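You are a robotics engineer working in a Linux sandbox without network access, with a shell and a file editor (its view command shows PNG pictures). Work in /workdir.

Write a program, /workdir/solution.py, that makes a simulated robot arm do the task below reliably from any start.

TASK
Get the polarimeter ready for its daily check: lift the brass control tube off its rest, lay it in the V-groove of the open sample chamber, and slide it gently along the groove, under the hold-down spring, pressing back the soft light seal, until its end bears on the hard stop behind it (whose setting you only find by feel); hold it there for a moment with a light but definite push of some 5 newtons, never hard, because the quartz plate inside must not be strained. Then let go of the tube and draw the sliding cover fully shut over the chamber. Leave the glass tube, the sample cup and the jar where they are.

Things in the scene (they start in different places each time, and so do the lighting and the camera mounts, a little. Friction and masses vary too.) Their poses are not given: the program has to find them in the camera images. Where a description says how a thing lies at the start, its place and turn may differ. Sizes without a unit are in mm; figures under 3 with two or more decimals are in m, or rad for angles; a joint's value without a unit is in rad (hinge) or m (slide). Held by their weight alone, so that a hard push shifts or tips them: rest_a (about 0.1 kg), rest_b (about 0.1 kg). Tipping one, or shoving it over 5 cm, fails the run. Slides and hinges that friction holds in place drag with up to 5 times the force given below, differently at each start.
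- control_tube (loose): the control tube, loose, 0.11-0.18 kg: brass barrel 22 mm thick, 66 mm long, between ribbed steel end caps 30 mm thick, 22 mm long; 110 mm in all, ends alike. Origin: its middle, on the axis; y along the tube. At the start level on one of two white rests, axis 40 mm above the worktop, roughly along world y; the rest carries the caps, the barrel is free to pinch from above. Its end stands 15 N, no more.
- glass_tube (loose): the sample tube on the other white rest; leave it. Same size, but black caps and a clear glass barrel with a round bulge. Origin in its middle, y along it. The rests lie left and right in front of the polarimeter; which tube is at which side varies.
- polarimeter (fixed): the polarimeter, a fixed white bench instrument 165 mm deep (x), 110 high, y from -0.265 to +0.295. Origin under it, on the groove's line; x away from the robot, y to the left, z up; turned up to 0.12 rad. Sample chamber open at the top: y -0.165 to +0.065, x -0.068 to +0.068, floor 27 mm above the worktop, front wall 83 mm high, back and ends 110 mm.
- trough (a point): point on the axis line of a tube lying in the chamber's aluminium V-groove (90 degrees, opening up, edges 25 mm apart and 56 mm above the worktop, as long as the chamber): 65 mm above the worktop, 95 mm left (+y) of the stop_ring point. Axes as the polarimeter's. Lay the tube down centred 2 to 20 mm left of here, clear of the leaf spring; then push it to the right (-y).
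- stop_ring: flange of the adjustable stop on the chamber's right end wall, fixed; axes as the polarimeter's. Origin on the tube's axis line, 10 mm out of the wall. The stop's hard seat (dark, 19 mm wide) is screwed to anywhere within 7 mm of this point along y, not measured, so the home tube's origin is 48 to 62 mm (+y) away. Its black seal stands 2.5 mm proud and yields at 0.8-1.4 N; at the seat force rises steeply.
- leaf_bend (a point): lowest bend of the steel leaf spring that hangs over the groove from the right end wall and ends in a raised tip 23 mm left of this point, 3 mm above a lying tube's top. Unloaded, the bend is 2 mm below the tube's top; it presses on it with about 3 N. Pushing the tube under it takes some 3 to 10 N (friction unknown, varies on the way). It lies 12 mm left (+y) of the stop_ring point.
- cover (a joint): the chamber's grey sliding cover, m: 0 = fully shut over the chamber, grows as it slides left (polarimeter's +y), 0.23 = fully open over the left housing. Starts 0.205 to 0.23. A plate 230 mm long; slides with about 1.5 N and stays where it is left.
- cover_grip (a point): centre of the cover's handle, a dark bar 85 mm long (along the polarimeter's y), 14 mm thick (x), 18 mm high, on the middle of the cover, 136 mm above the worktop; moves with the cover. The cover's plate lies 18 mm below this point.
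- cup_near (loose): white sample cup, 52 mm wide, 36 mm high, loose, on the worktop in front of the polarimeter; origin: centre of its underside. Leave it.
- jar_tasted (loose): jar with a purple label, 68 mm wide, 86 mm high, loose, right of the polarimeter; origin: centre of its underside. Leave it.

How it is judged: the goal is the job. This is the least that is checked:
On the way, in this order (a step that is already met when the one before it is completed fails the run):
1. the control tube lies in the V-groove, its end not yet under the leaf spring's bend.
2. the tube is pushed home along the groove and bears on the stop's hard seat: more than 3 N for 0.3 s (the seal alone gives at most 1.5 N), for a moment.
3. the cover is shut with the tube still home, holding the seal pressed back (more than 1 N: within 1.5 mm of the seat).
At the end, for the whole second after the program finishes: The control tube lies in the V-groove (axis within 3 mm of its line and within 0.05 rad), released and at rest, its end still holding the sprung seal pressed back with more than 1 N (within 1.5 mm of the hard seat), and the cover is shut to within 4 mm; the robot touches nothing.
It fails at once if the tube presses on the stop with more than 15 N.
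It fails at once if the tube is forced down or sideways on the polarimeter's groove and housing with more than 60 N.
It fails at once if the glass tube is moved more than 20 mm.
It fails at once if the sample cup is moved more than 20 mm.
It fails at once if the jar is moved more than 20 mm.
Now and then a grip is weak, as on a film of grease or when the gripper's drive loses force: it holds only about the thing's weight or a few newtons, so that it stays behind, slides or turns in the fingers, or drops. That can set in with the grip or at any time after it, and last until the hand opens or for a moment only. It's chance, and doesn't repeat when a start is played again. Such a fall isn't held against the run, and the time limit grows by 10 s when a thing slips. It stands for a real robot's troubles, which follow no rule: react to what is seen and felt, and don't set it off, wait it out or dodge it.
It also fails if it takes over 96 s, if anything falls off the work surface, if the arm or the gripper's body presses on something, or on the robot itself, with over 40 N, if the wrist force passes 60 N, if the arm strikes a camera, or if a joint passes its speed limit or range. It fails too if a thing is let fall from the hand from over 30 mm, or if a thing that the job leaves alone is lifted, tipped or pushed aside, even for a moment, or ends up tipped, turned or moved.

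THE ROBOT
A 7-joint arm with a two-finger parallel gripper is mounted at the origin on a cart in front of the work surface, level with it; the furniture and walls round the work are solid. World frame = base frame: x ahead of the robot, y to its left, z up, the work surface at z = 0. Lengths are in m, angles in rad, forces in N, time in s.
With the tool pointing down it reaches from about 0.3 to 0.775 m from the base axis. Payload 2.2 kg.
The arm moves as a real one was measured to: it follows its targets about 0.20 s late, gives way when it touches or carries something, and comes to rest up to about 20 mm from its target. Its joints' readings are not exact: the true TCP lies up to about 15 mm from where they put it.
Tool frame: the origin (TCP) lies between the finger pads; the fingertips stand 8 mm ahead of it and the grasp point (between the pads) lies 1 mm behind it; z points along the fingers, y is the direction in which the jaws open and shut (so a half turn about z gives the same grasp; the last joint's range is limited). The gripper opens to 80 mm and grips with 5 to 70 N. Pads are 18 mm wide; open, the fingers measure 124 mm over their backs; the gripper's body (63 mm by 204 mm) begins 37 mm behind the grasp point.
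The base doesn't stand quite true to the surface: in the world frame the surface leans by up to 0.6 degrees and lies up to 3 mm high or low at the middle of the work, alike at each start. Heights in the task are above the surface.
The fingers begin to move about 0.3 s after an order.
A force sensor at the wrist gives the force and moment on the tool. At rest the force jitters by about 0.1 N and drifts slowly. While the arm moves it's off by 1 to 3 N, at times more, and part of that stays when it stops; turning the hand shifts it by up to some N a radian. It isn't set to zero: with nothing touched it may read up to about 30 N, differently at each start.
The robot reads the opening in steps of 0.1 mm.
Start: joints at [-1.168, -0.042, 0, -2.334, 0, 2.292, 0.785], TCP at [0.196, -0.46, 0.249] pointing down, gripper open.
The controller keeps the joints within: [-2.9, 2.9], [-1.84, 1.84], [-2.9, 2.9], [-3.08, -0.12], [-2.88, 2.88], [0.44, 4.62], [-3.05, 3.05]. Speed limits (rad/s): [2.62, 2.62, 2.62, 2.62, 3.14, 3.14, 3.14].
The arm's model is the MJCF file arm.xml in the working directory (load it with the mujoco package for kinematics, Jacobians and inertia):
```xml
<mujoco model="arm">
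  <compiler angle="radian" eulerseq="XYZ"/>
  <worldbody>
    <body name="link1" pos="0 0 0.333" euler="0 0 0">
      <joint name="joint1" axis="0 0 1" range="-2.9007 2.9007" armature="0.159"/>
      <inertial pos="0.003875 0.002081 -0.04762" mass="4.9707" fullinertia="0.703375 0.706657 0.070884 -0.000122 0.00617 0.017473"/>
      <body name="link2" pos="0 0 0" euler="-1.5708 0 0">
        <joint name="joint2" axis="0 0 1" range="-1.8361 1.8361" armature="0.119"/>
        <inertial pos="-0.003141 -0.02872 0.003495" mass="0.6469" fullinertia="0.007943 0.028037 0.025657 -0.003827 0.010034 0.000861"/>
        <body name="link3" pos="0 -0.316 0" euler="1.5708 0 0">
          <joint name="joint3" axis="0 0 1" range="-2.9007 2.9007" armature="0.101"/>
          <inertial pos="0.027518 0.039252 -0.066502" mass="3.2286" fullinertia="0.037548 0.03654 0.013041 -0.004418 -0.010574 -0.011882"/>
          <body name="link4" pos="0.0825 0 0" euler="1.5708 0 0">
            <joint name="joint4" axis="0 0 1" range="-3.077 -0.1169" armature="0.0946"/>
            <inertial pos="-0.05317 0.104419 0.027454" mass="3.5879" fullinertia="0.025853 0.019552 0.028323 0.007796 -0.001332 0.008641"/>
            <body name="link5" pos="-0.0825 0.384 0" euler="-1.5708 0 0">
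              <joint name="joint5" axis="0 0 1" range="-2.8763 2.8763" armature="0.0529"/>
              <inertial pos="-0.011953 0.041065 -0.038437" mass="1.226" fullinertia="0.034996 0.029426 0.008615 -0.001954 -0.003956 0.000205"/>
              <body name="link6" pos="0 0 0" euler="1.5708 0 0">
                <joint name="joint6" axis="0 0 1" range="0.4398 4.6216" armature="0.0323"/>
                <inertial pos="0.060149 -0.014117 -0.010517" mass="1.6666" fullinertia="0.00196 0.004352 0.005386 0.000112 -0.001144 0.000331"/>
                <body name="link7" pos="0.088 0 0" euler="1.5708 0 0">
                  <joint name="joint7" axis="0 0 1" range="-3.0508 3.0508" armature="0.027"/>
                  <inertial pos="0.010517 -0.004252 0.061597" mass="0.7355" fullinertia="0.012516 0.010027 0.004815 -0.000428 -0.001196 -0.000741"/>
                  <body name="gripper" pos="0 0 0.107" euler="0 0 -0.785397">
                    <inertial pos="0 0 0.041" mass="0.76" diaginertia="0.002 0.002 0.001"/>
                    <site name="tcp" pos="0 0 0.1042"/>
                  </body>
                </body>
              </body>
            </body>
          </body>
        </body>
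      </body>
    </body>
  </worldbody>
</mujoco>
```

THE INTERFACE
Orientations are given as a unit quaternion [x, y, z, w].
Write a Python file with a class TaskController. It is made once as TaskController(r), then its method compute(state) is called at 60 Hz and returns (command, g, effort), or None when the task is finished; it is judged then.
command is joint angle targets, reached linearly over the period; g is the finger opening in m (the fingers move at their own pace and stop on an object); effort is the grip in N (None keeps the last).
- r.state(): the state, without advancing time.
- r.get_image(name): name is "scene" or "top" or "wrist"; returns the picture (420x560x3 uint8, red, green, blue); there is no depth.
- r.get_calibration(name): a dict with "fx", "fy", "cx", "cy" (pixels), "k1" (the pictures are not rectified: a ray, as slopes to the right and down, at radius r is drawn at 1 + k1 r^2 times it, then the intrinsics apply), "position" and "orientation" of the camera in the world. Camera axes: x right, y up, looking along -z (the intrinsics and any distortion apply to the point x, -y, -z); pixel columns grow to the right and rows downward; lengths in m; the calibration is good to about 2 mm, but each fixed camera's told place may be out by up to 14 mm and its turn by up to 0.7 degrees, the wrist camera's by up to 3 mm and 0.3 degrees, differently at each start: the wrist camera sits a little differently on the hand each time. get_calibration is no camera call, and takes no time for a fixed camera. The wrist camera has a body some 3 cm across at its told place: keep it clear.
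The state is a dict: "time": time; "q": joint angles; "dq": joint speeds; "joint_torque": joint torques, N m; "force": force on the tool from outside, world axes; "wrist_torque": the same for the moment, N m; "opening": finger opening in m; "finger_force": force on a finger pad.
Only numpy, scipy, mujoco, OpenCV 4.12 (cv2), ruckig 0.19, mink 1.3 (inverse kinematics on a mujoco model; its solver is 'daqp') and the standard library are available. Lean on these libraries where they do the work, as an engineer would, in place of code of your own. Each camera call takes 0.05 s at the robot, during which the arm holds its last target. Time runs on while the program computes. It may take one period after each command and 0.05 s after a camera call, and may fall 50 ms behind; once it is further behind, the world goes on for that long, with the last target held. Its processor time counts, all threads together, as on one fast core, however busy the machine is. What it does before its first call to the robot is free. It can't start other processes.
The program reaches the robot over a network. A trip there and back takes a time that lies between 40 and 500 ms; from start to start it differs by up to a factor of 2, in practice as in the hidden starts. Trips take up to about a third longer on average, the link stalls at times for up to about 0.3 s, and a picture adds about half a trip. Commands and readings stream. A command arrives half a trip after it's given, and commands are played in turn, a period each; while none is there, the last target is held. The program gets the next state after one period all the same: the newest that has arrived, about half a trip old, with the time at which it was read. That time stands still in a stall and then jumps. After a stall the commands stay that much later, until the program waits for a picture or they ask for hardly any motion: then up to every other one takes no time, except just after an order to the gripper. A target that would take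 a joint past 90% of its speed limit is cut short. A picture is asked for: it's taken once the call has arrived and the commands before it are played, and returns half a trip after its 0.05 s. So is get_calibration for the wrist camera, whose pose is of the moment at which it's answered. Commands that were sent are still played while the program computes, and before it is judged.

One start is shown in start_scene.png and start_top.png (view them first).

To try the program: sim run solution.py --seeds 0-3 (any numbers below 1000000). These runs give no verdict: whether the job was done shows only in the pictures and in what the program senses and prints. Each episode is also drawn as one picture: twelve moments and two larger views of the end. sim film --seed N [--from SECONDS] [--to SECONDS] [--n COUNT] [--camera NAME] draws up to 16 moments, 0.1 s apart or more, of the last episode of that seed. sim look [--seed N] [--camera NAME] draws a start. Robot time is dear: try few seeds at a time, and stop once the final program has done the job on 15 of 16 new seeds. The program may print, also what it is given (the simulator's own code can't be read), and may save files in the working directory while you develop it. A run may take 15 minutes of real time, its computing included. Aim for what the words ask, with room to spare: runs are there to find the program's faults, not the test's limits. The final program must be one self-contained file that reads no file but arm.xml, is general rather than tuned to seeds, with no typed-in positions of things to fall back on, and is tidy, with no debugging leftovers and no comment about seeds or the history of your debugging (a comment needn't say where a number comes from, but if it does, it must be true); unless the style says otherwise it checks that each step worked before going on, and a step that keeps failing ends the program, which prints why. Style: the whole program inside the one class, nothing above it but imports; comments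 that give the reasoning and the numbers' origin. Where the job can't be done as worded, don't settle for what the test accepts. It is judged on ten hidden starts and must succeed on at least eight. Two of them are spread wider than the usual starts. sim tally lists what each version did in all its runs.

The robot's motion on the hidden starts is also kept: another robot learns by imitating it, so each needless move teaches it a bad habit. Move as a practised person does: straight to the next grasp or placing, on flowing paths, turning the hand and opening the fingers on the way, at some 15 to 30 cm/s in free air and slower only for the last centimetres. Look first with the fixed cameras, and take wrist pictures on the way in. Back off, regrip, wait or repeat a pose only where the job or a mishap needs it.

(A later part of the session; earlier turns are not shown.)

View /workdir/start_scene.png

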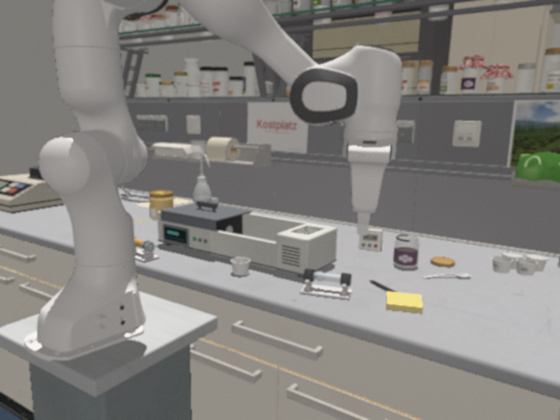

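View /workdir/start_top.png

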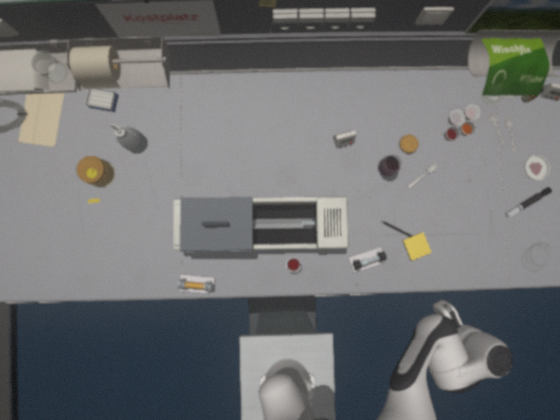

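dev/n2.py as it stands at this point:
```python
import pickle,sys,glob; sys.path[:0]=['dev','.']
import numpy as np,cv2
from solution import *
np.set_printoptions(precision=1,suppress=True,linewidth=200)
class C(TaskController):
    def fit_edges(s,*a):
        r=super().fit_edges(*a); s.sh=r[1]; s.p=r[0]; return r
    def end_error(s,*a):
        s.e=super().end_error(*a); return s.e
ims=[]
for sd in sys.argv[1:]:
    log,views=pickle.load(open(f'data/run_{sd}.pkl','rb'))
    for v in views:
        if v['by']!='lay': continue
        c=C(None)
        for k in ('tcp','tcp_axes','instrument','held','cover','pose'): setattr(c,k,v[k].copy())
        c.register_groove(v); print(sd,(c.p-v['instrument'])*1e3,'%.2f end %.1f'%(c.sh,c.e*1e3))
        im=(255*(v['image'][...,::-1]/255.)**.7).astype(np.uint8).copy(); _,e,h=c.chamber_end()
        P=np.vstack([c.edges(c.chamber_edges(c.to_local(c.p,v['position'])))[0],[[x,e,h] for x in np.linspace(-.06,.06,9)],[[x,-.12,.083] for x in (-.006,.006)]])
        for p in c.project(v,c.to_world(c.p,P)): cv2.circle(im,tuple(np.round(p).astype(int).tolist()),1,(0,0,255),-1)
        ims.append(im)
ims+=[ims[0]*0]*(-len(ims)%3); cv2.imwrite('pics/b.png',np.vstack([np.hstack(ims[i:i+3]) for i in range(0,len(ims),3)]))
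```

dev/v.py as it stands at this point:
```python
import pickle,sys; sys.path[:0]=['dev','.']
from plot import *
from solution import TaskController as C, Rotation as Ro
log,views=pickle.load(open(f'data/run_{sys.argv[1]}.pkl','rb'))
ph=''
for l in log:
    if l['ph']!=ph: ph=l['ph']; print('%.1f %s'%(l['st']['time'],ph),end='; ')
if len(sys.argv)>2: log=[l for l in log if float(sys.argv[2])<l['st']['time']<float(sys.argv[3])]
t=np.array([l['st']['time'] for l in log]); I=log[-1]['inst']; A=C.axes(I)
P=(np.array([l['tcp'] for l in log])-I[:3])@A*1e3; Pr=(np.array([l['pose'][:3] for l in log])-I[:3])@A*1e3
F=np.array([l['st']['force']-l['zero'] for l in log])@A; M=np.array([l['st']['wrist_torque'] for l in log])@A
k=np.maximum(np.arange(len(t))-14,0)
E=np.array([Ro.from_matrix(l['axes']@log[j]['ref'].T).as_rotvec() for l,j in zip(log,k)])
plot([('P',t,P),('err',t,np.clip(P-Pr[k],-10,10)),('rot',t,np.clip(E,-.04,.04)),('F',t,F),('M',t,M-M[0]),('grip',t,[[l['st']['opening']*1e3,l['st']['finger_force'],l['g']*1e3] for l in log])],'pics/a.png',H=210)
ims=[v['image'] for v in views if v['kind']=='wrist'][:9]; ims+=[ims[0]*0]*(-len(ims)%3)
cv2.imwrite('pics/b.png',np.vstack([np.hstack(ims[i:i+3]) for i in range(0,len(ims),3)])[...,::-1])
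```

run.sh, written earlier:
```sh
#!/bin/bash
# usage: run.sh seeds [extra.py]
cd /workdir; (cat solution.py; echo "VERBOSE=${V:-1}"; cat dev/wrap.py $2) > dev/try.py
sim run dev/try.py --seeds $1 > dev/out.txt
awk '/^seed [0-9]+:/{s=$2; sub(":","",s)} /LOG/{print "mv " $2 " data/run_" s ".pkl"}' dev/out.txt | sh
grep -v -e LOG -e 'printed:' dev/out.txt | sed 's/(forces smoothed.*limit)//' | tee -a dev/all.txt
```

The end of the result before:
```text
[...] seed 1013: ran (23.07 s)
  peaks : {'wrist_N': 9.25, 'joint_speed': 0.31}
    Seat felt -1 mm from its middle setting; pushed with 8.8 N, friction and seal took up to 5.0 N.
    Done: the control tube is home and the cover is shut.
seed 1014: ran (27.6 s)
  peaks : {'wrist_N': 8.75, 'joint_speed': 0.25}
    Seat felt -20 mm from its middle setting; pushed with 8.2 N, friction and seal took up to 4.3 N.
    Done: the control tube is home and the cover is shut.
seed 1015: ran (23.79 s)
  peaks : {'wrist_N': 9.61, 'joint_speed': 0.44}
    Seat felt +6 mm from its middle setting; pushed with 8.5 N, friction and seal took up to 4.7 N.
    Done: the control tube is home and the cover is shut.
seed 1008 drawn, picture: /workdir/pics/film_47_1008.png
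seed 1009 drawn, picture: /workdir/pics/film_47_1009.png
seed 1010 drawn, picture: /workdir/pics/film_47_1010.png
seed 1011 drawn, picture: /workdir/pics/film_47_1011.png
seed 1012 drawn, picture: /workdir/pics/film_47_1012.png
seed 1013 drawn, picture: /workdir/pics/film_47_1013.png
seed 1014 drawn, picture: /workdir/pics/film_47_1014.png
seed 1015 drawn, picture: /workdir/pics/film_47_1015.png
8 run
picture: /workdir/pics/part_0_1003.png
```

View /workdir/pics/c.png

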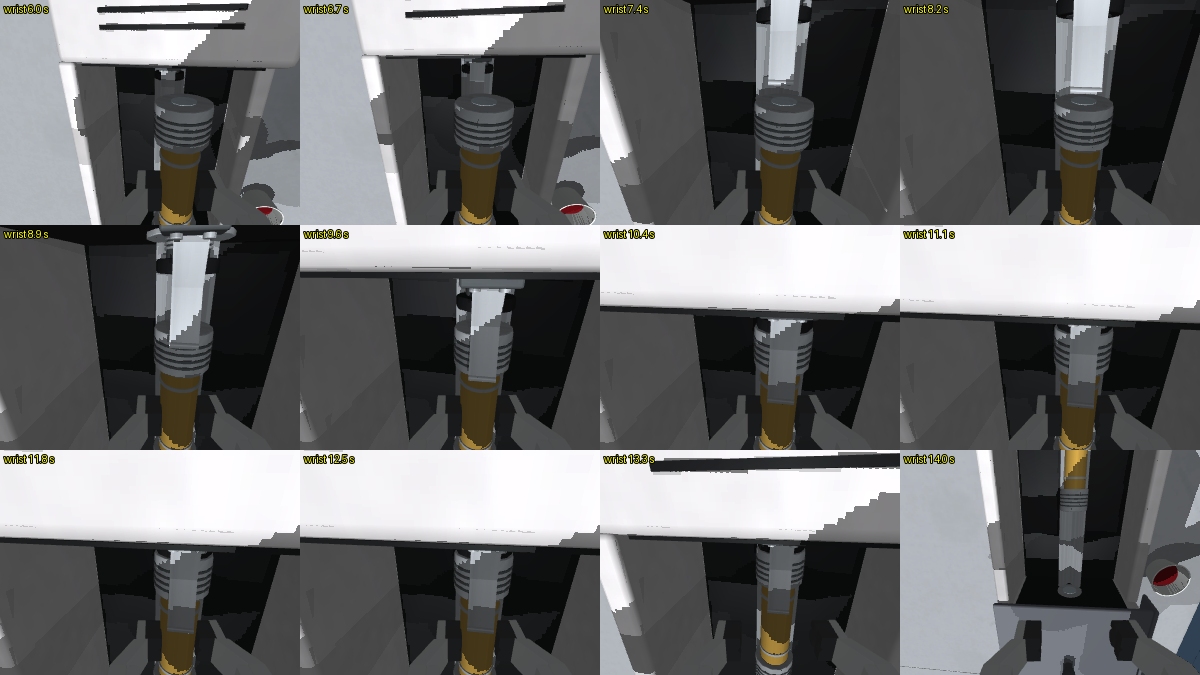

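```bash
cd /workdir; f=$(sim film --seed 1014 --from 8 --to 20 --n 16 --camera wrist); cp $(echo $f | grep -o '/workdir/[^ ]*png') pics/c.png
python - <<'E'
import cv2,glob,numpy as np
T=[cv2.resize(cv2.imread(glob.glob(f'/workdir/pics/film_*_{s}.png')[0])[675:],None,fx=.45,fy=.45,interpolation=cv2.INTER_AREA) for s in range(1000,1016)]
T+=[T[0]*0]*2
cv2.imwrite('/workdir/pics/b.png',np.vstack([np.hstack(T[i:i+3]) for i in range(0,18,3)]))
E
sim tally | tail -8
```

View /workdir/pics/c.png

View /workdir/pics/b.png

```text
version 8, dev/try.py: 1 runs, on seeds 10; peak wrist force 8 N, highest fall 0 mm, largest shift of a thing to be left alone 0 mm
version 9, dev/try.py: 2 runs, on seeds 11-12; peak wrist force 10 N, highest fall 0 mm, largest shift of a thing to be left alone 6 mm
version 10, dev/try.py: 1 runs, on seeds 13; peak wrist force 11 N, highest fall 0 mm, largest shift of a thing to be left alone 2 mm
version 11, dev/try.py: 1 runs, on seeds 16; peak wrist force 2 N, highest fall 106 mm, largest shift of a thing to be left alone 1 mm
version 12, dev/try.py: 1 runs, on seeds 17; peak wrist force 3 N, highest fall 44 mm, largest shift of a thing to be left alone 2 mm
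version 13, dev/try.py: 2 runs, on seeds 16,19; peak wrist force 9 N, highest fall 121 mm, largest shift of a thing to be left alone 4 mm
version 14, dev/try.py: 1 runs, on seeds 18; peak wrist force 2 N, highest fall 44 mm, largest shift of a thing to be left alone 1 mm
version 15, solution.py as it stands: 16 runs, on seeds 1000-1015; peak wrist force 11 N, highest fall 0 mm, largest shift of a thing to be left alone 3 mm
```

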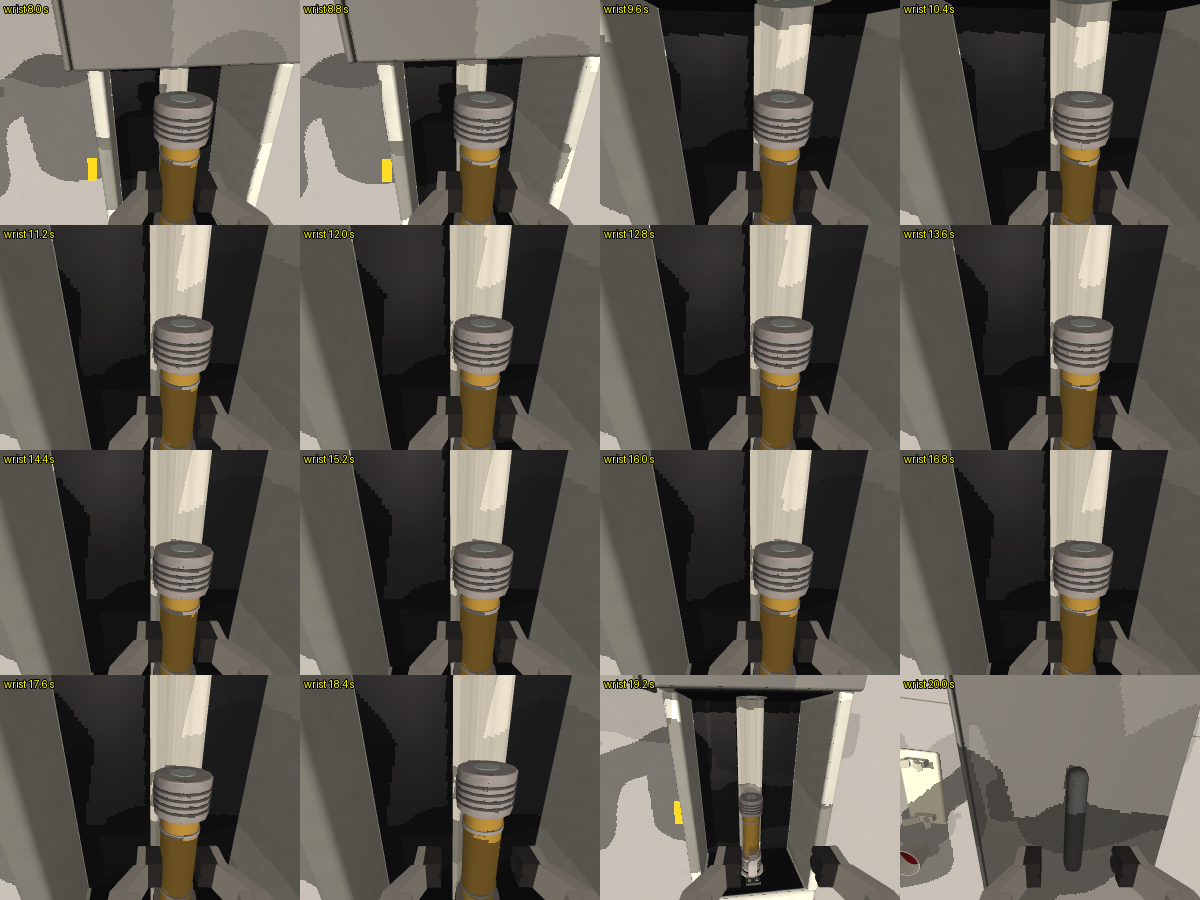

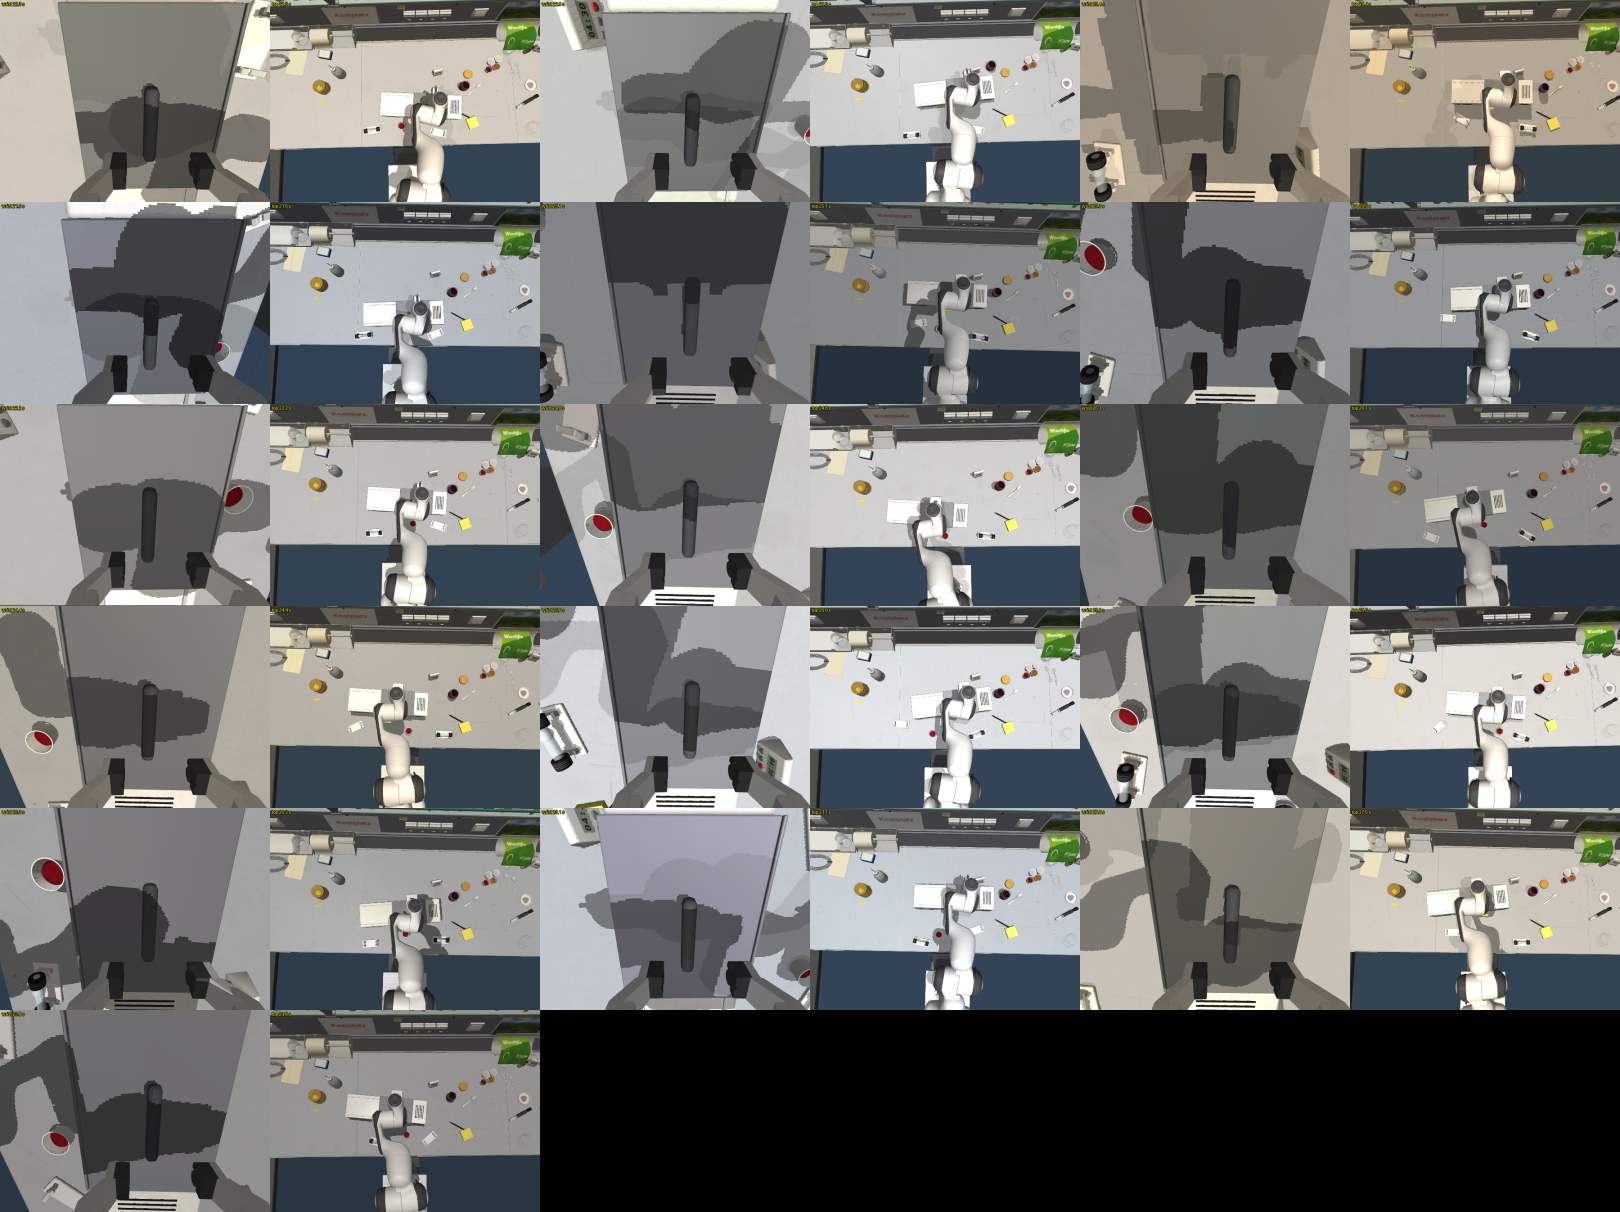

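```bash
cd /workdir; sim tally | head -8; dev/run.sh 1014; python dev/n2.py 1014 6 8 9 17 11; sim tally | tail -1; python dev/v.py 1014 4 9 >/dev/null; python dev/n2.py 1014 6 8 >/dev/null
```

View /workdir/pics/b.png

View /workdir/pics/a.png

```text
versions 1-3: 5 runs
version 4, dev/try.py: 4 runs, on seeds 2-5; peak wrist force 11 N, highest fall 0 mm, largest shift of a thing to be left alone 3 mm
version 5, dev/try.py: 4 runs, on seeds 4,15,20,32; peak wrist force 11 N, highest fall 0 mm, largest shift of a thing to be left alone 0 mm
version 6, dev/try.py: 4 runs, on seeds 15,20,32-33; peak wrist force 11 N, highest fall 0 mm, largest shift of a thing to be left alone 1 mm
version 7, dev/try.py: 5 runs, on seeds 6-10; peak wrist force 12 N, highest fall 0 mm, largest shift of a thing to be left alone 3 mm
version 8, dev/try.py: 1 runs, on seeds 10; peak wrist force 8 N, highest fall 0 mm, largest shift of a thing to be left alone 0 mm
version 9, dev/try.py: 2 runs, on seeds 11-12; peak wrist force 10 N, highest fall 0 mm, largest shift of a thing to be left alone 6 mm
version 10, dev/try.py: 1 runs, on seeds 13; peak wrist force 11 N, highest fall 0 mm, largest shift of a thing to be left alone 2 mm
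seed 1014: ran (27.71 s, 0.11 s of it while the program computed)
  peaks : {'wrist_N': 8.75, 'joint_speed': 0.25}
      0.0 find_instrument [ 0.6528  0.1199 -0.      0.1203  0.    ] d [-1.2 -0.1 -0.   0.3  0. ] 0.87
      cover 0.213
      0.0 find_mount [ 0.001  -0.0004  0.0006] d [ 1.  -0.4  0.6] 1.00
      4.5 fit_tube [ 0.4352  0.226   0.0436  0.0254 -0.    ] d [ -1.9   9.1   3.6 -19.9  -0. ] 1.00
      8.4 register_groove [ 0.6607  0.1121  0.0052  0.1351 -0.016 ] d [ -0.4  -0.    1.5   2.8 -16. ] 0.98
      down [  0.4 -51.2  64.5] held [2.  0.  3.5] felt [0.3 0.1 0. ]
      17.6 let go at [  -0.1 -119.6   64.1] F [-0.2  8.2  0.8] res 4.3 back 0.32
    Seat felt -20 mm from its middle setting; pushed with 8.2 N, friction and seal took up to 4.3 N.
      24.5 let go at [ -0.6 -68.7 136.6] F [-0.1  8.8  0.1] res 7.5 back 0.18
      cover -0.01
    Done: the control tube is home and the cover is shut.
seed 1014 drawn, picture: /workdir/pics/film_48_1014.png
1 run
version 16, dev/try.py: 1 runs, on seeds 1014; peak wrist force 9 N, highest fall 0 mm, largest shift of a thing to be left alone 2 mm
Traceback (most recent call last):
  File "/workdir/dev/n2.py", line 17, in <module>
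    c.register_groove(v); print(sd,(c.p-v['instrument'])*1e3,'%.2f end %.1f'%(c.sh,c.e*1e3))
    ~~~~~~~~~~~~~~~~~^^^
  File "/workdir/solution.py", line 905, in register_groove
    self.sense(self.state)
               ^^^^^^^^^^
AttributeError: 'C' object has no attribute 'state'
Traceback (most recent call last):
  File "/workdir/dev/n2.py", line 17, in <module>
    c.register_groove(v); print(sd,(c.p-v['instrument'])*1e3,'%.2f end %.1f'%(c.sh,c.e*1e3))
    ~~~~~~~~~~~~~~~~~^^^
  File "/workdir/solution.py", line 905, in register_groove
    self.sense(self.state)
               ^^^^^^^^^^
AttributeError: 'C' object has no attribute 'state'
```

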